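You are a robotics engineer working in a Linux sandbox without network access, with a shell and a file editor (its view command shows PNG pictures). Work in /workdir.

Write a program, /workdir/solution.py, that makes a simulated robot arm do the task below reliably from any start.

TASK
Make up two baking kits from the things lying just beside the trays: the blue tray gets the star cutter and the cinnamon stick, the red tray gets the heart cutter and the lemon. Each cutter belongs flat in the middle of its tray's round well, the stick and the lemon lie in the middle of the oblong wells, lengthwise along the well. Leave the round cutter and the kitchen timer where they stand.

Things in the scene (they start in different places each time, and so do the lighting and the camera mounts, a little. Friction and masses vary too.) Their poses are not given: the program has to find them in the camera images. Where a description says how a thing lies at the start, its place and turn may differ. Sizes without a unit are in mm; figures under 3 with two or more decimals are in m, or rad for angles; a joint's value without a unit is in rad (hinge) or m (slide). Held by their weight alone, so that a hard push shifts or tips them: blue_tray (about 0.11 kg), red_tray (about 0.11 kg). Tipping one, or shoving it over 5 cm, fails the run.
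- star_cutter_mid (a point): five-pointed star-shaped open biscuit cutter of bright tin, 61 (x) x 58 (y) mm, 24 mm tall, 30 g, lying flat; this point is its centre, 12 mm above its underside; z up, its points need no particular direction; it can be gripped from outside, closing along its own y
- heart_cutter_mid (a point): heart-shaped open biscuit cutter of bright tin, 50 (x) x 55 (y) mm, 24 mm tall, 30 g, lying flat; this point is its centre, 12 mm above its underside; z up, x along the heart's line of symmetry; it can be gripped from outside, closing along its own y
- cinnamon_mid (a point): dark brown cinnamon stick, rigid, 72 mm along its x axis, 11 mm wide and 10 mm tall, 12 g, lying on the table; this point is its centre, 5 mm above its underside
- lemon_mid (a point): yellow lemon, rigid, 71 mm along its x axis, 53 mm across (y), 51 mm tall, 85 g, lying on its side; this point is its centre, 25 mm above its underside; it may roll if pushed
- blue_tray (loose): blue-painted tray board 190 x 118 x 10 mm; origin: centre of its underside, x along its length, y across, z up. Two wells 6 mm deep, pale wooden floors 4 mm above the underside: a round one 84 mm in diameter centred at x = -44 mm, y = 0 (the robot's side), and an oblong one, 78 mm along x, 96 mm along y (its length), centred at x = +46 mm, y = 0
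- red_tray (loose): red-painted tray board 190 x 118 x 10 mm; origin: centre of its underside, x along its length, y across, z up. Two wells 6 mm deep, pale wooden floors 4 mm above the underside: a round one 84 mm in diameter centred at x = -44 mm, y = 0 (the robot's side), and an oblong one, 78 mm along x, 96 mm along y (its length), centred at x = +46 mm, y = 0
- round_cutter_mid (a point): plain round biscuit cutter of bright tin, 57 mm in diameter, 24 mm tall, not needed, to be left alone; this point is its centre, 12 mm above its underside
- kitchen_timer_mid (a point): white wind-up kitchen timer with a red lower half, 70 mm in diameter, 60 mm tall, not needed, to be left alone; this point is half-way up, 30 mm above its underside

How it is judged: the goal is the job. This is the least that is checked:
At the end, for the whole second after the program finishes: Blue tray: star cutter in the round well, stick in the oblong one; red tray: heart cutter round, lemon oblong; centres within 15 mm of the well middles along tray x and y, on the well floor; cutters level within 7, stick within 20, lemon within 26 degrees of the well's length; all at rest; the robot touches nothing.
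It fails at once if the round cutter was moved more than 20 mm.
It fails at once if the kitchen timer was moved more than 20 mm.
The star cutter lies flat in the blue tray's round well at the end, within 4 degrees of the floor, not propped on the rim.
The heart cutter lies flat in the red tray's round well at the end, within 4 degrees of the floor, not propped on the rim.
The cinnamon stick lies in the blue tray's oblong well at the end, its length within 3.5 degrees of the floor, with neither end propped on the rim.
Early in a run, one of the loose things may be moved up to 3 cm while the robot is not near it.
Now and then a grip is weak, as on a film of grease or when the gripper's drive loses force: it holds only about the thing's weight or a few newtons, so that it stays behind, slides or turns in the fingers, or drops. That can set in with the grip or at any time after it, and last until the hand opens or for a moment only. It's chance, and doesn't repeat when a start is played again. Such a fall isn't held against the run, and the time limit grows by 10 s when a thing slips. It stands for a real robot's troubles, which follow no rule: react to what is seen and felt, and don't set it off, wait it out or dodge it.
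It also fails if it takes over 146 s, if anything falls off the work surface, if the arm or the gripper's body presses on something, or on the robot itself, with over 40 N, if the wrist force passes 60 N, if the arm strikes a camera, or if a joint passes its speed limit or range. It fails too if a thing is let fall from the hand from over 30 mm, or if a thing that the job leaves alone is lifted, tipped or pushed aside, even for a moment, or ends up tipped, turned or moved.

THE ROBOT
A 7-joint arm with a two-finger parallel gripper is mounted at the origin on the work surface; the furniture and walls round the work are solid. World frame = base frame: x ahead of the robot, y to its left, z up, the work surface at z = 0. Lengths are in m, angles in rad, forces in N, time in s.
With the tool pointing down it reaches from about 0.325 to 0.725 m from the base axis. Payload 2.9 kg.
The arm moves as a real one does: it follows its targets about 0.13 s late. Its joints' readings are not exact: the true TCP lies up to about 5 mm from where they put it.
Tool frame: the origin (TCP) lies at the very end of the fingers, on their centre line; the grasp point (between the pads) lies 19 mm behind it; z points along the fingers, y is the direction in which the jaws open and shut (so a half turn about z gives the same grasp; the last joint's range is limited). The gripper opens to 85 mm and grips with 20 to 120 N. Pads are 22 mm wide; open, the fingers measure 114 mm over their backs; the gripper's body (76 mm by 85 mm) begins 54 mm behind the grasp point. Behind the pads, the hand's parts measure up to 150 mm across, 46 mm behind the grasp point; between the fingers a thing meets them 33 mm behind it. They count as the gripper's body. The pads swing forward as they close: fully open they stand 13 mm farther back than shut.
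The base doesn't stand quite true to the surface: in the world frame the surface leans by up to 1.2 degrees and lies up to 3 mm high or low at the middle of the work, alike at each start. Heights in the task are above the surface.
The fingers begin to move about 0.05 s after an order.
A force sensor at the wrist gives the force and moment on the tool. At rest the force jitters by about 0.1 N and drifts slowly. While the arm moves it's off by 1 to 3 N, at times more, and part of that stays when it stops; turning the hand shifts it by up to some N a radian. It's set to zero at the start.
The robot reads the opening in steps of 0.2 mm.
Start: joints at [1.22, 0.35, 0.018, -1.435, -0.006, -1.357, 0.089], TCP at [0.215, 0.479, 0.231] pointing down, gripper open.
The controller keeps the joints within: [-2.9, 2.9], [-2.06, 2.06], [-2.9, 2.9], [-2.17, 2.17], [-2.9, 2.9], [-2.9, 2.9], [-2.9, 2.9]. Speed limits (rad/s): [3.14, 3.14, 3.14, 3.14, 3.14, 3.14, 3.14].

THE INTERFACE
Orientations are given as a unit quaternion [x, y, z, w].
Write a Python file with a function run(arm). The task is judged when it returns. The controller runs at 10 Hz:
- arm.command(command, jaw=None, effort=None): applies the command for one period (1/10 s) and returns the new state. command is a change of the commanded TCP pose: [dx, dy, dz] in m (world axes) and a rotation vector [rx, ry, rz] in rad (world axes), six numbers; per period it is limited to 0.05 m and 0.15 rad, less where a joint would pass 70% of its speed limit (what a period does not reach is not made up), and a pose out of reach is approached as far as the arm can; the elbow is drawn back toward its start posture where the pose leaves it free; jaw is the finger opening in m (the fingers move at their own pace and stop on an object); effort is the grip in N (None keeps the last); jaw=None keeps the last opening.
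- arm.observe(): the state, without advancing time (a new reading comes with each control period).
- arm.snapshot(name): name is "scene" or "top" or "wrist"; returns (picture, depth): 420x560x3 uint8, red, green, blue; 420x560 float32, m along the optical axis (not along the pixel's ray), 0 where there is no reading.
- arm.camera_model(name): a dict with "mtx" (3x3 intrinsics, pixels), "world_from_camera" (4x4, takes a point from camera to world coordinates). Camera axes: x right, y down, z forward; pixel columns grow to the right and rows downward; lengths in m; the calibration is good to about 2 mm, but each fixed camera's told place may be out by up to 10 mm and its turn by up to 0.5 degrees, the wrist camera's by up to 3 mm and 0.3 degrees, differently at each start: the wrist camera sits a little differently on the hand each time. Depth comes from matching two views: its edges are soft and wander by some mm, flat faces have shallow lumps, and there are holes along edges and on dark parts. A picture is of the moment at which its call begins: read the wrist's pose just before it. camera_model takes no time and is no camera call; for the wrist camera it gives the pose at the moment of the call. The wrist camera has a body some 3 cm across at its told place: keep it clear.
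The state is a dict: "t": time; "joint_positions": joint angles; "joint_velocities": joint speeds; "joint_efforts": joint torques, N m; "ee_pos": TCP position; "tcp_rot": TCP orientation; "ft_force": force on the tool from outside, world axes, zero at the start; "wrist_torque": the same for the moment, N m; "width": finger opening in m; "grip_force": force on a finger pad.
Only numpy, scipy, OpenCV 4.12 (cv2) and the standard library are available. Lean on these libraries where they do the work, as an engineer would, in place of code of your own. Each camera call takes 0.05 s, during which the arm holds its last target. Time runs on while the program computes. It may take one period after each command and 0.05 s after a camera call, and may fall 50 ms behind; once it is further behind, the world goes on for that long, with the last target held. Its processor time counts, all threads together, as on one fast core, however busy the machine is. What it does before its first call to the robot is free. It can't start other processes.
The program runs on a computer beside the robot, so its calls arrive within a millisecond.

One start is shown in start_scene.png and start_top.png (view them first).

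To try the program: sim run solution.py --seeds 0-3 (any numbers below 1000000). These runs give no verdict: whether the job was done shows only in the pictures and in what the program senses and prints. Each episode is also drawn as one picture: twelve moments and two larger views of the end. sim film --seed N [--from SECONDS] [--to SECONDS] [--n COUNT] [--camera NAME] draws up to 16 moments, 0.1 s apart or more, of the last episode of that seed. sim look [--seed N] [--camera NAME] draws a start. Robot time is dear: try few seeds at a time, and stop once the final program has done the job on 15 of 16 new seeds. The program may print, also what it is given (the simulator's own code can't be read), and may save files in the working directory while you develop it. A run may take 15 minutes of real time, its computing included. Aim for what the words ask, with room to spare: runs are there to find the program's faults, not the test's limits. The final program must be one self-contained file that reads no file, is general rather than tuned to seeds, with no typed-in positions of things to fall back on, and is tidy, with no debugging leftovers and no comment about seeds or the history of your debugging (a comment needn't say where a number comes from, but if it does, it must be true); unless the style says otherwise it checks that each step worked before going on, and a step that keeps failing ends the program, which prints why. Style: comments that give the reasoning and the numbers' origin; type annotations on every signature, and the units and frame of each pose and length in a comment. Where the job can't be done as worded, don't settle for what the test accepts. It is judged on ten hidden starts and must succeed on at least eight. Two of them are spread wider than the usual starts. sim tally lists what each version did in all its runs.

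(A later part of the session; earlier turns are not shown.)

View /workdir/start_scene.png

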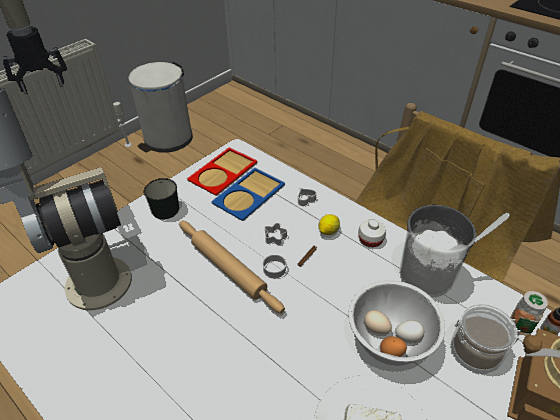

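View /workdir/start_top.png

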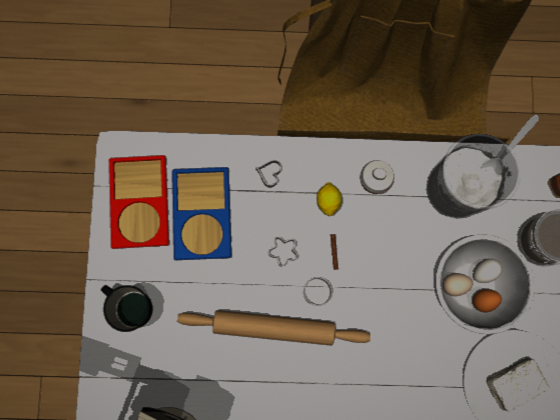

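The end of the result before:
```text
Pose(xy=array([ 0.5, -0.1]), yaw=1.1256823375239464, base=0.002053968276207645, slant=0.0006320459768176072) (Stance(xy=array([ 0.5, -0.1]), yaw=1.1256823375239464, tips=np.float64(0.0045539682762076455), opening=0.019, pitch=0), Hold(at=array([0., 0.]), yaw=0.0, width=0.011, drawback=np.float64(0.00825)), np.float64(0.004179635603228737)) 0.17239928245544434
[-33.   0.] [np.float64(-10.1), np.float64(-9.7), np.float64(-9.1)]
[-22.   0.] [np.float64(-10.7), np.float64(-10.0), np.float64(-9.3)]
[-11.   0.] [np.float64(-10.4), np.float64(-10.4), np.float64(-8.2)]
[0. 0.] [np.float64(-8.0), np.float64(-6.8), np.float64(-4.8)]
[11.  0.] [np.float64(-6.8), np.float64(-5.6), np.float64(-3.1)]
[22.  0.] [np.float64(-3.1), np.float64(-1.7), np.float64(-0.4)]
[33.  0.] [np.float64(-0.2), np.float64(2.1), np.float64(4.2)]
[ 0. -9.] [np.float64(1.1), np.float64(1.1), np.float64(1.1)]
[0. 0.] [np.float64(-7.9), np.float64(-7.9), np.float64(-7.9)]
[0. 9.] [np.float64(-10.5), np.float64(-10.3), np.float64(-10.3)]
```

```bash
cd /workdir; awk 'length>115{print FILENAME": "FNR": "length}' solution.py; sed -n '1,80p' solution.py; sed -n '/- the robot$/,/- free room$/p' solution.py
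```

```bash
cd /workdir; sed -n '/- free room$/,$p' solution.py
```

```text
solution.py: 836: 120
"""Make up two baking kits: star cutter and cinnamon in the blue tray, heart cutter and lemon in the red.

The top camera only says where the table and the tall clutter are: it may be 2 cm out and hardly
sees a cutter's thin wall. Everything else is measured with the wrist camera, from just above the
spot and just before acting there, so that the arm's own errors cancel and a thing that has been
moved is noticed. Each thing is looked at again after it is put down, and fetched again if need be.

Units are m, rad, N and s unless a comment says otherwise. Frames:
  world  the robot's base frame; an `xy` is a world position, a `yaw` a turn about world z
  table  world x and y with the height above the (slightly leaning) surface in place of z
  tool   origin at the TCP, z along the fingers, y across the jaws, the camera on the +x side
  own    a thing's or a tray's frame, as the task describes it
"""
from __future__ import annotations

import itertools
from collections import deque
from dataclasses import dataclass
from typing import Any, Callable, Iterable

import cv2
import numpy as np
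from scipy import ndimage
from scipy.optimize import least_squares
from scipy.spatial import cKDTree
from scipy.spatial.distance import cdist
from scipy.spatial.transform import Rotation

Array = np.ndarray
State = dict[str, Any]
Guard = Callable[[], bool]
MM = 1e-3

# The hand, from the robot's description (m, tool frame).
MAX_OPENING = 85 * MM
PAD_HALF_WIDTH = 11 * MM
FINGER_THICKNESS = 14.5 * MM  # (114 mm over the backs - 85 mm) / 2
PAD_LEDGE_Z = -51 * MM  # upper end of an open pad: 2 x 19 mm of pad, standing 13 mm back
MAX_TWIST = 2.45  # yaw against the arm's bearing; the last joint ends at 2.9, less the elbow's share

# The trays, from the task (m, own frame).
TRAY_HALF = np.array([95, 59]) * MM
TRAY_TOP, WELL_FLOOR = 10 * MM, 4 * MM
ROUND_WELL, ROUND_RADIUS = np.array([-44, 0]) * MM, 42 * MM
OBLONG_WELL, OBLONG_HALF = np.array([46, 0]) * MM, np.array([39, 48]) * MM
TRAY_HUES = {"blue": (108, 15), "red": (0, 7)}  # middle and half range on OpenCV's 0..180 circle

# Chosen values.
GRIP = 30.0  # N: over 30 times the lemon's weight, yet gentle on tin and fruit
LOOK_HEIGHT = 0.11  # TCP above the table; the camera's axis then meets the table below the TCP
SURVEY_HEIGHT = 0.25  # TCP above the table; about the highest from which thin walls still show
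FREE_SPEED, CARRY_SPEED, NEAR_SPEED = 0.40, 0.20, 0.12  # m/s at the peak of a move
TURN_SPEED = 1.2  # rad/s at the peak, below the controller's 0.15 rad a period
TOUCH_STEP = 0.8 * MM  # a period; 1 mm a period was measured to press with 14 N before stopping
AMPLE = 14 * MM  # a clearance beyond which more is no better: twice the views' disagreement
PLAYS = (18 * MM, 13 * MM, 8 * MM)  # opening less the thing's width; the aim is good to about 2 mm
PITCH = 0.3  # about tool y, to lean away from something tall; it moves the camera by 4 cm
SLIDE = 25 * MM  # how much lower a thing may hang once it has slid or swung in the fingers
MAX_TRIES = 6  # for each thing
TIME_LIMIT, SLIP_ALLOWANCE = 146.0, 10.0  # s, from the task
TRY_DURATION = 12.0  # s for the shortest try, which sets a thing straight in its well


class GaveUp(Exception):
    """The job cannot go on."""


class StepFailed(Exception):
    """A step did not work; the hand is empty and the thing may be tried again."""


class Slipped(StepFailed):
    """The thing left the fingers."""


class Blocked(StepFailed):
    """There is no room for the fingers."""


# ---------------------------------------------------------------------------------- geometry
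# ---------------------------------------------------------------------------------- the robot

def never() -> bool:
    """The guard of a move that nothing cuts short."""
    return False


class Robot:
    """Moves the hand, square to the table but for its pitch, and takes the wrist pictures."""

    def __init__(self, arm: Any) -> None:
        self.arm = arm
        self.state: State = arm.observe()
        self.position = np.array(self.state["ee_pos"])  # the commanded TCP, world
        self.rotation = Rotation.from_quat(self.state["tcp_rot"])  # commanded, world from tool
        self.pitch = 0.0  # about tool y; positive leans the hand away from the camera's side
        self.plane = np.zeros(3)  # the table as last seen, world z = a x + b y + c
        self.free_force = np.zeros(3)  # what the wrist last read with the hand free, world
        self.strains = deque([0.0], maxlen=8)  # the size of the force beyond that, over the last 0.8 s
        self.camera_error = np.zeros(3)  # of the wrist camera's told place, tool frame

    @property
    def xy(self) -> Array:
        return self.position[:2].copy()

    @property
    def height(self) -> float:
        return self.position[2] - self.plane @ [*self.xy, 1]

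    @property
    def yaw(self) -> float:
        return bearing(self.xy) + wrapped(bearing(self.rotation.apply([1, 0, 0])) - bearing(self.xy))

    def shoot(self) -> Shot:
        state, camera = self.arm.observe(), self.arm.camera_model("wrist")
        rgb, depth = self.arm.snapshot("wrist")
        world_from_tool = np.eye(4)
        world_from_tool[:3] = np.c_[Rotation.from_quat(state["tcp_rot"]).as_matrix(), state["ee_pos"]]
        tool_from_camera = np.linalg.solve(world_from_tool, camera["world_from_camera"])
        tool_from_camera[:3, 3] -= self.camera_error
        points = unproject(depth, camera["mtx"], tool_from_camera)
        return Shot(rgb, depth, points, world_from_tool, tool_from_camera, camera["mtx"])

    def calibrate_camera(self) -> None:
        """Take out the camera's mounting error (up to 3 mm) by looking at the open pads.

        Their inner faces give y, their front faces x and the ledges at their upper ends z.
        """
        shot = self.shoot()
        x, y, z = shot.points[shot.depth > 0].T
        errors = []
        for side in (-1, 1):
            finger = (np.abs(side * y - MAX_OPENING / 2) < 10 * MM) & (np.abs(x) < 16 * MM)
            pad = finger & (z > -44 * MM) & (z < -22 * MM)
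            if pad.sum() < 100:
                raise GaveUp("the wrist camera does not see the fingers")
            inner, front = np.percentile(side * y[pad], 10), np.percentile(x[pad], 90)
            ledge = (finger & (np.abs(side * y - inner - 2.5 * MM) < 1.5 * MM)
                     & (x < front - MM) & (x > front - 5 * MM) & (np.abs(z - PAD_LEDGE_Z) < 4.5 * MM))
            errors.append([front - PAD_HALF_WIDTH, side * (inner - MAX_OPENING / 2),
                           np.median(z[ledge]) - PAD_LEDGE_Z if ledge.sum() > 10 else 0.0])
        self.camera_error = np.mean(errors, axis=0)

    def step_to(self, position: Array, rotation: Rotation, jaw: float | None = None) -> None:
        """Command a nearby world pose for one period."""
        change = np.r_[position - self.position, (rotation * self.rotation.inv()).as_rotvec()]
        self.state = self.arm.command(change, jaw=jaw, effort=GRIP)
        self.position, self.rotation = position, rotation
        self.strains.append(np.linalg.norm(self.state["ft_force"] - self.free_force))

    def wait(self, periods: int = 1, jaw: float | None = None) -> None:
        for _ in range(periods):
            self.step_to(self.position, self.rotation, jaw)

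    def bumped(self, limit: float = 5.5) -> bool:
        """Whether the force has just grown by `limit` (N); in motion it reads 3 N wrong, at times more."""
        return self.strains[-1] - min(self.strains) > limit

    def settle(self, stop: Guard = never) -> bool:
        """Let the arm come to rest and take its reading as the commanded pose; False if `stop` cut in.

        Commands are only changes, so whatever the controller clipped would otherwise add up. This
        must not be done while pressing on something, since the pressure would then be kept.
        """
        for period in range(10):
            self.wait()
            if stop():
                return False
            if period >= 2 and np.abs(self.state["joint_velocities"]).max() < 0.02:  # twice the arm's lag
                break
        self.position = np.array(self.state["ee_pos"])
        self.rotation = Rotation.from_quat(self.state["tcp_rot"])
        return True

    def follow(self, route: Array, speed: float, stop: Guard = never, pitch: float | None = None) -> bool:
        """Move the TCP smoothly through table-frame rows (x, y, height, yaw); False if `stop` cut in."""
        pitches = np.full(len(route), self.pitch if pitch is None else pitch)
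        route = np.vstack([[*self.xy, self.height, self.yaw, self.pitch], np.c_[route, pitches]])
        legs = np.diff(route, axis=0)
        lengths = np.linalg.norm(legs[:, :3], axis=1)
        turns = np.abs(legs[:, 3:]) @ [1, 2.5]  # pitching swings the whole forearm, so it goes slower
        schedule = np.r_[0, np.cumsum(np.maximum(lengths / speed, turns / TURN_SPEED))]
        # The cubic ease peaks at 1.5 times its mean speed; the root keeps to 1.2 m/s^2.
        duration = max(1.5 * schedule[-1], np.sqrt(5 * lengths.sum()))
        lean = Rotation.from_rotvec([self.plane[1], -self.plane[0], 0])
        for time in np.linspace(0, 1, int(10 * duration) + 2)[1:]:
            eased = (3 * time ** 2 - 2 * time ** 3) * schedule[-1]
            x, y, height, yaw, self.pitch = (np.interp(eased, schedule, column) for column in route.T)
            self.step_to(np.array([x, y, self.plane @ [x, y, 1] + height]),
                         lean * Rotation.from_euler("xyz", [np.pi, -self.pitch, yaw]))
            if stop():
                return False
        return True

    def move(self, xy: Array, height: float, yaw: float, speed: float, stop: Guard = never,
             pitch: float | None = None) -> bool:
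        """Move the TCP straight to a table-frame pose; False if `stop` cut in."""
        return self.follow(np.array([[*xy, height, yaw]]), speed, stop, pitch)

    def rise(self, height: float) -> None:
        """Go straight up to a table-frame height, unless already there."""
        if self.height < height - 3 * MM:
            self.move(self.xy, height, self.yaw, CARRY_SPEED)

    def creep_up(self) -> None:
        """Rise 3 mm slowly: a brisk reversal was measured to swing the TCP 5 mm sideways."""
        for _ in range(4):
            self.step_to(self.position + [0, 0, TOUCH_STEP], self.rotation)

    def descend(self, xy: Array, yaw: float, slow_from: float, lowest: float, stop: Guard = never) -> bool:
        """Go down to `lowest`, creeping from `slow_from` on (table-frame TCP heights).

        True if a touch or `stop` ended it before.
        """
        def trouble() -> bool:
            return self.bumped() or stop()

        if not (self.move(xy, min(slow_from, self.height), yaw, NEAR_SPEED, trouble) and self.settle(trouble)):
            self.ease_off(1.5 * MM)  # the creep will tell whether there really is something
        force = np.array(self.state["ft_force"])
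        for _ in range(int((self.height - lowest) / TOUCH_STEP) + 3):  # two more for the lag
            step = np.r_[xy - self.xy, lowest - self.height]
            self.step_to(self.position + np.clip(step, -TOUCH_STEP, TOUCH_STEP), self.rotation)
            if self.state["ft_force"][2] - force[2] > 2 or stop():  # four times the noise at a creep
                self.ease_off(0.2 * MM)
                return True
        return False

    def ease_off(self, gap: float) -> None:
        """At a touch the command has run on ahead of the arm: take it back to `gap` above the arm."""
        self.step_to(self.state["ee_pos"] + np.array([0, 0, gap]), self.rotation)
        self.wait(3)

    def close(self) -> float:
        """Shut the jaws until they stop; the opening at which they did."""
        self.wait(2, jaw=0.0)
        for _ in range(12):
            before = self.state["width"]
            self.wait()
            if abs(self.state["width"] - before) < 0.15 * MM:
                break
        self.wait()
        return self.state["width"]

    def grips_firmly(self) -> bool:
        return self.state["grip_force"] > GRIP / 2

    def release(self, opening: float) -> None:
        """Open in steps, so that the thing is not flicked, no wider than there is room for, and start up."""
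        for jaw in np.linspace(self.state["width"], opening, 4)[1:]:
            self.wait(jaw=jaw)
        for _ in range(10):
            self.wait()
            if self.state["width"] > opening - 2 * MM:
                self.creep_up()
                return
        raise GaveUp("the gripper does not open")


# ---------------------------------------------------------------------------------- free room
```

```text
# ---------------------------------------------------------------------------------- free room

@dataclass
class Block:
    """An upright box that moves with the hand, in the frame under the TCP with x along tool x."""
    middle: Array
    half: Array
    level: float  # of its underside over the fingertips

    def gaps(self, points: Array) -> Array:
        return box_distance(points - self.middle, self.half)


def hand_blocks(opening: float, pitch: float = 0.0) -> list[Block]:
    """The room the hand takes, from the robot's description and the wrist camera's view of it."""
    jaw = opening / 2
    # Middle xy, half size xy, and the lowest and highest level over the fingertips when upright.
    parts = [((0, 0), (PAD_HALF_WIDTH, jaw + FINGER_THICKNESS), (0, 0.03)),  # fingers
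             ((0, 0), (0.02, jaw + 0.022), (0.03, 0.04)),  # lower links
             ((0, 0), (0.02, jaw + 0.033), (0.04, 0.052)),  # upper links
             ((0, 0), (0.02, min(jaw + 0.045, 0.075)), (0.052, 0.072)),  # their joints
             ((0, 0), (0.02, 0.075), (0.072 - pad_setback(opening), 0.12)),  # knuckles
             ((0, 0), (0.04, 0.043), (0.06, 0.2)),  # body and wrist
             ((0.055, -0.016), (0.04, 0.025), (0.11, 0.16))]  # camera and bracket, with 10 mm extra
    blocks = []
    for (x, y), (half_x, half_y), levels in parts:
        side_view = turned(list(itertools.product((x - half_x, x + half_x), levels)), pitch)
        (back, level), front = side_view.min(axis=0), side_view[:, 0].max()
        blocks.append(Block(np.array([(back + front) / 2, y]), np.array([(front - back) / 2, half_y]), level))
    return blocks


class Relief:
    """A map of how high everything within reach stands over the table."""

    def __init__(self, arm: Any) -> None:
        camera, (_, depth) = arm.camera_model("top"), arm.snapshot("top")
        points = unproject(depth, camera["mtx"], camera["world_from_camera"])[depth > 0]
        self.plane = fit_surface(points[::20], np.array([30, 12, 6, 4]) * MM)
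        points[:, 2] -= points[:, :2] @ self.plane[:2] + self.plane[2]
        # Leave out the floor, and the robot: its base, and its arm, which starts over 0.2 m up.
        points = points[(points[:, 2] > -0.01) & (points[:, 2] < 0.2) & (np.hypot(*points[:, :2].T) > 0.18)]
        self.grid = Grid(np.array([0.0, -0.85]), np.array([0.85, 0.85]), 3 * MM)
        self.cells = self.grid.position(np.dstack(np.indices(self.grid.shape)))  # world xy
        self.heights = self.grid.highest(points)  # table frame
        self.table = ndimage.binary_fill_holes(closed(np.abs(self.heights) < 0.015, 2))
        self.inland = ndimage.distance_transform_edt(self.table) * self.grid.cell  # to the table's edge
        self.heights[self.heights < 0.015] = 0  # the top camera's noise; the wrist views fill this in
        # Until the wrist has seen it, what is taller than the timer is widened by that camera's error.
        tall = np.where(self.heights > 0.07, self.heights, 0)
        self.heights = np.maximum(self.heights, cv2.dilate(tall, disc(5)))

    def update(self, view: View) -> None:
        heights = self.grid.highest(view.points[view.solid])
        seen = closed(heights > -1, 3)  # also the narrow shadows, where a moved thing's trace would stay
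        # Seeing the foot of something tall says nothing of its top, if that is out of the picture.
        old = self.heights[seen]
        kept = np.where(view.covers(np.c_[self.cells[seen], old]), 0, old)
        self.heights[seen] = np.maximum(heights[seen], kept)

    def erase(self, kind: Kind, pose: Pose) -> None:
        """Take a thing, with 4 mm of soft edge, off the map, so that it is not in its own way."""
        footprint = np.zeros(self.grid.shape, np.uint8)
        rows, columns = self.grid.index(pose.to_world(kind.outline))
        cv2.fillPoly(footprint, [np.c_[columns, rows].astype(np.int32)], 1)
        footprint = cv2.dilate(footprint, disc(2))
        self.heights[footprint > 0] = 0

    def obstacles(self, xy: Array, radius: float, above: float) -> Array:
        """Table-frame tops of the cells higher than `above` within `radius` of a world position."""
        tall = self.heights > above
        tops = np.c_[self.cells[tall], self.heights[tall]]
        return tops[np.linalg.norm(tops[:, :2] - xy, axis=1) < radius]

    def safe_heights(self, path: Array, blocks: list[Block]) -> Array:
        """The fingertip height at which the blocks pass safely, for each world row (x, y, yaw)."""
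        span = np.linalg.norm(np.ptp(path[:, :2], axis=0))
        tops = self.obstacles(path[:, :2].mean(axis=0), span + 0.16, TRAY_TOP + 3 * MM)
        heights = []
        for (x, y, yaw), near in zip(path, cdist(path[:, :2], tops[:, :2]) < 0.16):
            own = Pose(np.array([x, y]), yaw).to_own(tops[near, :2])
            heights.append(max(tops[near, 2][block.gaps(own) < AMPLE].max(initial=TRAY_TOP) - block.level
                               for block in blocks))
        return np.array(heights) + AMPLE

    def carry_path(self, start: Array, goal: Array) -> Array:
        """A gentle curve of world xy along which to carry something.

        Whatever falls should fall onto bare table, so the path goes round other things, and keeps
        from the table's edge, where a short detour allows.
        """
        room = cv2.distanceTransform((self.heights < 0.016).astype(np.uint8), cv2.DIST_L2, 3) * self.grid.cell
        room = np.minimum(room, self.inland)
        s = np.linspace(0, 1, 40)[:, None]
        paths = []
        for share, aside in itertools.product((0.5, 0.1, 0.9), np.linspace(-1, 1, 21)):
            bend = start + share * (goal - start) + aside * turned(goal - start, np.pi / 2)
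            path = (1 - s) ** 2 * start + 2 * s * (1 - s) * bend + s ** 2 * goal
            radii = np.hypot(*path.T)
            if radii.min() < min(0.34, *radii[[0, -1]] - 0.01) or radii.max() > max(0.7, *radii[[0, -1]]):
                continue  # beyond the arm's reach
            # Nothing at 80 mm from a thing, 1 at 50 mm, and steeply more once the load is over it.
            crowding = (np.maximum(0.08 - room[self.grid.index(path[1:])], 0) / 0.03) ** 2
            paths.append((np.linalg.norm(np.diff(path, axis=0), axis=1) @ (1 + 2 * crowding), path))
        return min(paths, key=lambda option: option[0])[1]


@dataclass
class Stance:
    """A pose of the hand round a thing."""
    xy: Array  # TCP, world
    yaw: float  # tool x, world
    tips: float  # height of the fingertips, table frame
    opening: float
    pitch: float

    def clearance(self, tops: Array) -> float:
        """The least sideways gap between the hand and table-frame obstacle tops."""
        own, level = Pose(self.xy, self.yaw).to_own(tops[:, :2]), tops[:, 2] - self.tips
        return min(block.gaps(own[level > block.level - MM]).min(initial=1.0)
                   for block in hand_blocks(self.opening, self.pitch))


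def plan_grasp(relief: Relief, kind: Kind, pose: Pose, hand_yaw: float) -> tuple[Stance, Hold, float]:
    """The best stance for picking a thing up, with its hold and its clearance."""
    relief.erase(kind, pose)
    tops = relief.obstacles(pose.xy, 0.18, pose.base + 4 * MM)
    options = []
    for hold, play, higher, pitch in itertools.product(kind.holds, PLAYS, (0, 3 * MM, 5 * MM), (0, PITCH, -PITCH)):
        # Pitched, a pad's corner dips, and the TCP stands aside from where the pads touch.
        tips = kind.tip_height + higher + PAD_HALF_WIDTH * np.sin(abs(pitch))
        aside = ((kind.height - tips) / 2 + pad_setback(hold.width)) * np.tan(pitch)
        for yaw in wrist_yaws(pose.xy, pose.yaw + hold.yaw):
            xy = pose.to_world(hold.at) + turned([aside, 0], yaw)
            stance = Stance(xy, yaw, pose.base + tips, min(hold.width + play, MAX_OPENING), pitch)
            clearance = stance.clearance(tops)
            # Room comes first; then a full and upright grip, a wide opening, and little turning.
            cost = (30 * higher / (kind.height - kind.tip_height) + 25 * abs(pitch)
                    + 1.2 * abs(yaw - hand_yaw) + 0.7 * abs(yaw - bearing(xy)))  # in mm of clearance
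            merit = min(clearance, AMPLE) - hold.drawback + 0.3 * play - cost * MM
            options.append(((clearance > MM, merit), (stance, hold, clearance)))
    return max(options, key=lambda option: option[0])[1]


@dataclass
class Load:
    """A thing in the hand."""
    kind: Kind
    pose: Pose  # in the frame with its origin under the TCP and x along tool x
    width: float  # the opening at which the jaws stopped
    hang: float  # from the TCP down to its underside
    pitch: float  # of the hand, to be kept until it lets go
    first_shot: Shot  # taken just after the grip

    def lost(self, state: State) -> bool:
        return state["width"] < 0.6 * self.width

    def block(self) -> Block:
        outline = self.pose.to_world(self.kind.outline)
        low, high = outline.min(axis=0), outline.max(axis=0)
        return Block((low + high) / 2, (high - low) / 2, -self.hang - pad_setback(self.width))

    def points(self, shot: Shot, above: float) -> Array:
        """Tool-frame points of the thing between the pads, from `above` its underside up."""
        points, block = shot.points[shot.depth > 0], self.block()
        ahead, up = turned(points[:, [0, 2]] * [1, -1], self.pitch).T
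        between = (np.abs(ahead - block.middle[0]) < block.half[0]) & (np.abs(points[:, 1]) < self.width / 2 - 1.5 * MM)
        return points[between & (up + self.hang > above) & (up + self.hang < self.kind.height + 4 * MM)]

    def shifted(self, shot: Shot, state: State) -> bool:
        """Whether it has slid or turned in the fingers since the grip."""
        # Of the first picture only the upper half counts: lower down it may show a tray's rim.
        then, now = self.points(self.first_shot, self.kind.height * 0.55), self.points(shot, 0.0)
        if abs(state["width"] - self.width) > 1.5 * MM or min(len(then), len(now)) < 20:
            return True
        # Two pictures of a firmly held thing were measured to differ by about 1 mm.
        return np.percentile(cKDTree(now).query(then[::4])[0], 85) > 3 * MM


def plan_delivery(relief: Relief, load: Load, tray: Pose, hand_yaw: float) -> Stance:
    """The best stance that puts the load in the middle of its well."""
    well = tray.to_world(load.kind.well)
    if load.kind.yaw_tolerance is None:
        turns = hand_yaw + np.radians(np.arange(0, 180, 15))
    else:
        turns = [tray.yaw + np.pi / 2 - load.pose.yaw]
    tops = relief.obstacles(well, 0.18, TRAY_TOP + 3 * MM)
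    tips = WELL_FLOOR + load.hang + pad_setback(load.width)
    stances = [Stance(well - turned(load.pose.xy, yaw), yaw, tips, min(load.width + play, MAX_OPENING), load.pitch)
               for turn in turns for yaw in wrist_yaws(well, turn) for play in PLAYS[:2]]
    return max(stances, key=lambda stance: min(stance.clearance(tops), AMPLE) + 0.3 * stance.opening
               - 3 * MM * abs(stance.yaw - hand_yaw))


def plan_carry(relief: Relief, load: Load, xy: Array, yaw: float, goal: Stance) -> Array:
    """Table-frame rows (x, y, TCP height, yaw) to above the goal, low so that any fall is short."""
    path = relief.carry_path(xy, goal.xy)
    bearings = np.arctan2(path[:, 1], path[:, 0])  # an even twist keeps the last joint within its range
    yaws = bearings + np.linspace(yaw - bearings[0], goal.yaw - bearings[-1], len(path))
    blocks = [load.block(), *hand_blocks(load.width, load.pitch)]
    heights = relief.safe_heights(np.c_[path, yaws], blocks) - pad_setback(load.width)
    # A running maximum and then a running mean turn steps into ramps that never cut below them.
    heights = ndimage.uniform_filter1d(ndimage.maximum_filter1d(heights, 9), 9)
    return np.c_[path, heights, yaws]


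# ---------------------------------------------------------------------------------- the job

class Job:
    """What is known of the scene, and the steps that put it in order."""

    def __init__(self, arm: Any) -> None:
        self.robot = Robot(arm)
        self.relief = Relief(arm)
        self.robot.plane = self.relief.plane
        self.trays: dict[str, Pose] = {}
        self.things: dict[Kind, Pose] = {}
        self.faults: dict[Kind, str | None] = dict.fromkeys(KINDS, "not found")  # None once in place
        self.tries = dict.fromkeys(KINDS, 0)
        self.handled = False  # whether anything has been touched since the last inspection
        self.deadline = TIME_LIMIT

    def has_time(self) -> bool:
        return self.robot.state["t"] < self.deadline - TRY_DURATION

    def say(self, text: str) -> None:
        print(f"[{self.robot.state['t']:5.1f} s] {text}")

    def update_trays(self, view: View) -> None:
        for colour in TRAY_HUES:
            if tray := find_tray(view, colour, self.trays.get(colour)):
                self.trays[colour] = tray

    def look(self, xy: Array, height: float, yaw: float) -> dict[Kind, Pose]:
        """Take the empty hand to a table-frame pose and note what it sees; the things seen."""
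        robot = self.robot
        path = np.linspace([*robot.xy, robot.yaw], [*xy, yaw], 30)
        passage = self.relief.safe_heights(path, hand_blocks(MAX_OPENING)).max()
        robot.rise(max(passage, 0.075))  # the fingers leave even a lemon on a tray below them
        robot.wait(jaw=MAX_OPENING)  # open, they hide the least
        robot.move(xy, max(height, passage), yaw, FREE_SPEED, pitch=0.0)
        robot.settle()
        robot.free_force = np.array(robot.state["ft_force"])
        view = View(robot.shoot())
        robot.plane = view.plane
        self.relief.update(view)
        self.update_trays(view)
        seen = find_things(view, self.trays.values())
        self.things.update(seen)
        for kind, pose in seen.items():
            tray = self.trays.get(kind.tray)
            self.faults[kind] = misplacement(kind, pose, tray) if tray else "not on its tray"
        return seen

    def search(self, kinds: Iterable[Kind]) -> None:
        """Look over the reachable table, nearest parts first, until trays and things are found."""
        relief = self.relief
        radii = np.linalg.norm(relief.cells, axis=-1)
        unseen = relief.table & (radii > 0.31) & (radii < 0.76) & (relief.heights < 0.065)
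        stations = (radii > 0.4) & (radii < 0.62)  # well within reach at the survey's height
        half = np.array([0.11, 0.19])  # world xy about the TCP within which a thing is seen whole
        window = tuple(int(cells) for cells in 2 * half[::-1] / relief.grid.cell)
        while missing := ([f"{colour} tray" for colour in TRAY_HUES if colour not in self.trays]
                          + [kind.name for kind in kinds if kind not in self.things]):
            useful = stations & (cv2.blur(unseen.astype(np.float32), window) > 0.02)
            if not (useful.any() and self.has_time()):
                raise GaveUp(f"cannot find the {' or the '.join(missing)}")
            # The things lie beside the trays, so the table counts for less the farther it is from them.
            focus = np.mean([tray.xy for tray in self.trays.values()] or [self.robot.xy], axis=0)
            promise = unseen * np.exp(-np.linalg.norm(relief.cells - focus, axis=-1) / 0.15)
            worth = cv2.blur(promise, window) * useful
            station = relief.cells[np.unravel_index(np.argmax(worth), worth.shape)]
            self.look(station, SURVEY_HEIGHT, 0.0)
            unseen &= box_distance(relief.cells - station, half) > 0

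    def aim(self, kind: Kind) -> tuple[Stance, Hold] | None:
        """Hover over a thing until it is seen at rest right below; None if it is in place already."""
        robot = self.robot
        for _ in range(5):
            self.search([kind])
            before = self.things.pop(kind)
            stance, _, _ = plan_grasp(self.relief, kind, before, robot.yaw)
            pose = self.look(stance.xy, LOOK_HEIGHT, stance.yaw).get(kind)
            if pose is None:
                self.look_around(before.xy)
                continue
            if self.faults[kind] is None:
                return None
            stance, hold, clearance = plan_grasp(self.relief, kind, pose, robot.yaw)
            # Two views of a thing at rest differ by up to 8 mm through the arm's own errors.
            if np.linalg.norm(pose.xy - before.xy) < 10 * MM and abs(stance.yaw - robot.yaw) < 0.4:
                if clearance < MM:
                    self.look_around(pose.xy)  # a better map of tall neighbours may help the next try
                    raise Blocked("there is no room for the fingers round it")
                return stance, hold
        raise StepFailed("it is not seen to lie still")

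    def look_around(self, xy: Array) -> dict[Kind, Pose]:
        """A wide view of the table about a world position."""
        station = xy * np.clip(np.hypot(*xy), 0.38, 0.62) / np.hypot(*xy)  # within reach up there
        return self.look(station, SURVEY_HEIGHT, 0.0)

    def grasp(self, kind: Kind, stance: Stance, hold: Hold) -> Load:
        robot, pose = self.robot, self.things[kind]
        height = stance.tips - pad_setback(hold.width)
        self.handled = True
        robot.wait(jaw=stance.opening)
        robot.move(stance.xy, robot.height, stance.yaw, CARRY_SPEED, pitch=stance.pitch)
        if robot.descend(stance.xy, stance.yaw, height + 3 * MM, height):
            if robot.height > height + 3 * MM:
                raise StepFailed("the fingers met something on the way down")
            robot.move(robot.xy, robot.height + MM, robot.yaw, NEAR_SPEED)  # so as not to scrape
        width = robot.close()
        shot = robot.shoot()
        robot.wait()
        if not max(hold.width - 12 * MM, 6 * MM) < width < hold.width + 6 * MM or not robot.grips_firmly():
            felt = f"{width / MM:.0f} mm and {robot.state['grip_force']:.0f} N"
            robot.release(stance.opening)
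            raise StepFailed(f"the grip is {felt}, not about {hold.width / MM:.0f} mm and {GRIP:.0f} N")
        in_hand = Pose(turned(pose.xy - stance.xy, -stance.yaw), pose.yaw - stance.yaw, slant=pose.slant)
        return Load(kind, in_hand, width, robot.height - pose.base, stance.pitch, shot)

    def carry(self, load: Load, route: Array, speed: float, bump: float = 8.0) -> Shot:
        """Take the load along table-frame rows (x, y, height, yaw) and return a picture from the end.

        It stops if the jaws fall shut or the force grows by `bump` (N); free moves reached 6 N.
        """
        robot = self.robot

        def trouble() -> bool:
            return robot.bumped(bump) or load.lost(robot.state)

        if robot.follow(route, speed, trouble) and robot.settle(trouble):
            return robot.shoot()
        robot.ease_off(MM)
        # Unless it is gone, it has slid down and drags, or hangs by an edge: it must not be let fall.
        self.set_down(load, robot.xy, robot.yaw, 0.0, load.width + PLAYS[1], SLIDE)
        raise StepFailed("it had to be put down on the way")

    def set_down(self, load: Load, xy: Array, yaw: float, floor: float, opening: float, doubt: float) -> None:
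        """Lower the load until it touches, and let go; it may hang up to `doubt` lower than thought."""
        robot, touch = self.robot, floor + load.hang
        while True:
            # Shut on nothing, the fingers would land on the fallen thing and drag it as they open.
            width = robot.close() if load.lost(robot.state) else robot.state["width"]
            if width < 3 * MM:
                raise Slipped("it slipped out of the fingers")

            def closing() -> bool:
                return robot.state["width"] < width - 4 * MM

            # A weak grip lets the thing slide up instead of pressing; 3 mm past, it is down either way.
            robot.descend(xy, yaw, touch + doubt, touch - 3 * MM, closing)
            if not closing():
                break
        robot.release(min(opening, MAX_OPENING))

    def transfer(self, kind: Kind, choosy: bool) -> None:
        """One try at putting a thing in its well; unless `choosy`, any grip that lifts it will do."""
        robot = self.robot
        if (plan := self.aim(kind)) is None:
            return
        pick, hold = plan
        load = self.grasp(kind, pick, hold)
        place = plan_delivery(self.relief, load, self.trays[kind.tray], robot.yaw)
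        route = plan_carry(self.relief, load, pick.xy, pick.yaw, place)
        base = self.things[kind].base
        route[:, 2] = np.maximum(route[:, 2], base + load.hang + AMPLE)
        # Lift it straight up first: a grip that gives can then be taken anew where the thing lay.
        # The force says nothing here, as the closing pads have pressed the thing onto the table.
        robot.creep_up()
        shot = self.carry(load, route[:1], NEAR_SPEED, bump=np.inf)
        if choosy and (load.shifted(shot, robot.state) or not robot.grips_firmly()):
            self.set_down(load, pick.xy, pick.yaw, base, pick.opening, SLIDE)
            raise StepFailed("the grip gave as it was lifted")
        shot = self.carry(load, route, CARRY_SPEED)
        # Measure the tray again from here: it may have been moved, and the arm's error differs.
        view = View(shot)
        robot.plane = view.plane
        self.update_trays(view)
        place = plan_delivery(self.relief, load, self.trays[kind.tray], robot.yaw)
        route = plan_carry(self.relief, load, robot.xy, robot.yaw, place)
        shifted = load.shifted(self.carry(load, route, NEAR_SPEED), robot.state)
        if shifted:  # the well is as good a place as any to set it down and see how it lies
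            self.say(f"{kind.name}: it slid in the fingers on the way")
        self.set_down(load, place.xy, place.yaw, WELL_FLOOR, place.opening,
                      SLIDE if shifted else 5 * MM + load.pose.slant / 2)
        self.locate(kind)
        if self.faults[kind]:
            raise StepFailed(f"once put down it is {self.faults[kind]}")

    def locate(self, kind: Kind) -> None:
        """See where a thing has got to that was last at the hand."""
        self.things.pop(kind, None)
        self.faults[kind] = "not found"
        if kind not in self.look(self.robot.xy, LOOK_HEIGHT, self.robot.yaw):
            self.look_around(self.robot.xy)

    def inspect(self) -> None:
        """Check both kits afresh: later work may have disturbed them, and a lemon may roll."""
        self.handled = False
        for kind in KINDS:  # one that the fingers hide from this view gets a close look of its own
            self.faults[kind] = self.faults[kind] or "no longer seen in its well"
        self.look_around(np.mean([tray.xy for tray in self.trays.values()], axis=0))

    def persevere(self, kind: Kind) -> None:
        """Try a thing until it is in place, hemmed in, or out of tries."""
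        while self.faults[kind] and self.tries[kind] < MAX_TRIES:
            if not self.has_time():
                raise GaveUp("there is no time for another try")
            self.tries[kind] += 1
            try:
                self.transfer(kind, choosy=self.tries[kind] <= 2)
                self.say(f"{kind.name}: in place")
            except Blocked as failure:
                self.say(f"{kind.name}: {failure}")
                return
            except StepFailed as failure:
                self.say(f"{kind.name}: {failure}")
                if isinstance(failure, Slipped):
                    self.deadline += SLIP_ALLOWANCE
                self.locate(kind)

    def work(self) -> None:
        """Go round the things until all are seen in place; moving some may make room for others."""
        self.robot.calibrate_camera()
        self.search(KINDS)
        while due := [kind for kind in KINDS if self.faults[kind]]:
            if all(self.tries[kind] == MAX_TRIES for kind in due):
                raise GaveUp(f"{MAX_TRIES} tries have failed")
            for kind in due:
                self.persevere(kind)
            if self.handled and self.has_time():
                self.inspect()


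def run(arm: Any) -> None:
    cv2.setNumThreads(1)  # the time of all threads is charged, so more of them gain nothing
    job = Job(arm)
    try:
        job.work()
    except (GaveUp, StepFailed) as failure:
        job.say(f"stopped: {failure}")
    left = [f"the {kind.name} is {fault}" for kind, fault in job.faults.items() if fault]
    job.say("not done: " + "; ".join(left) if left else "both kits are made up")
```

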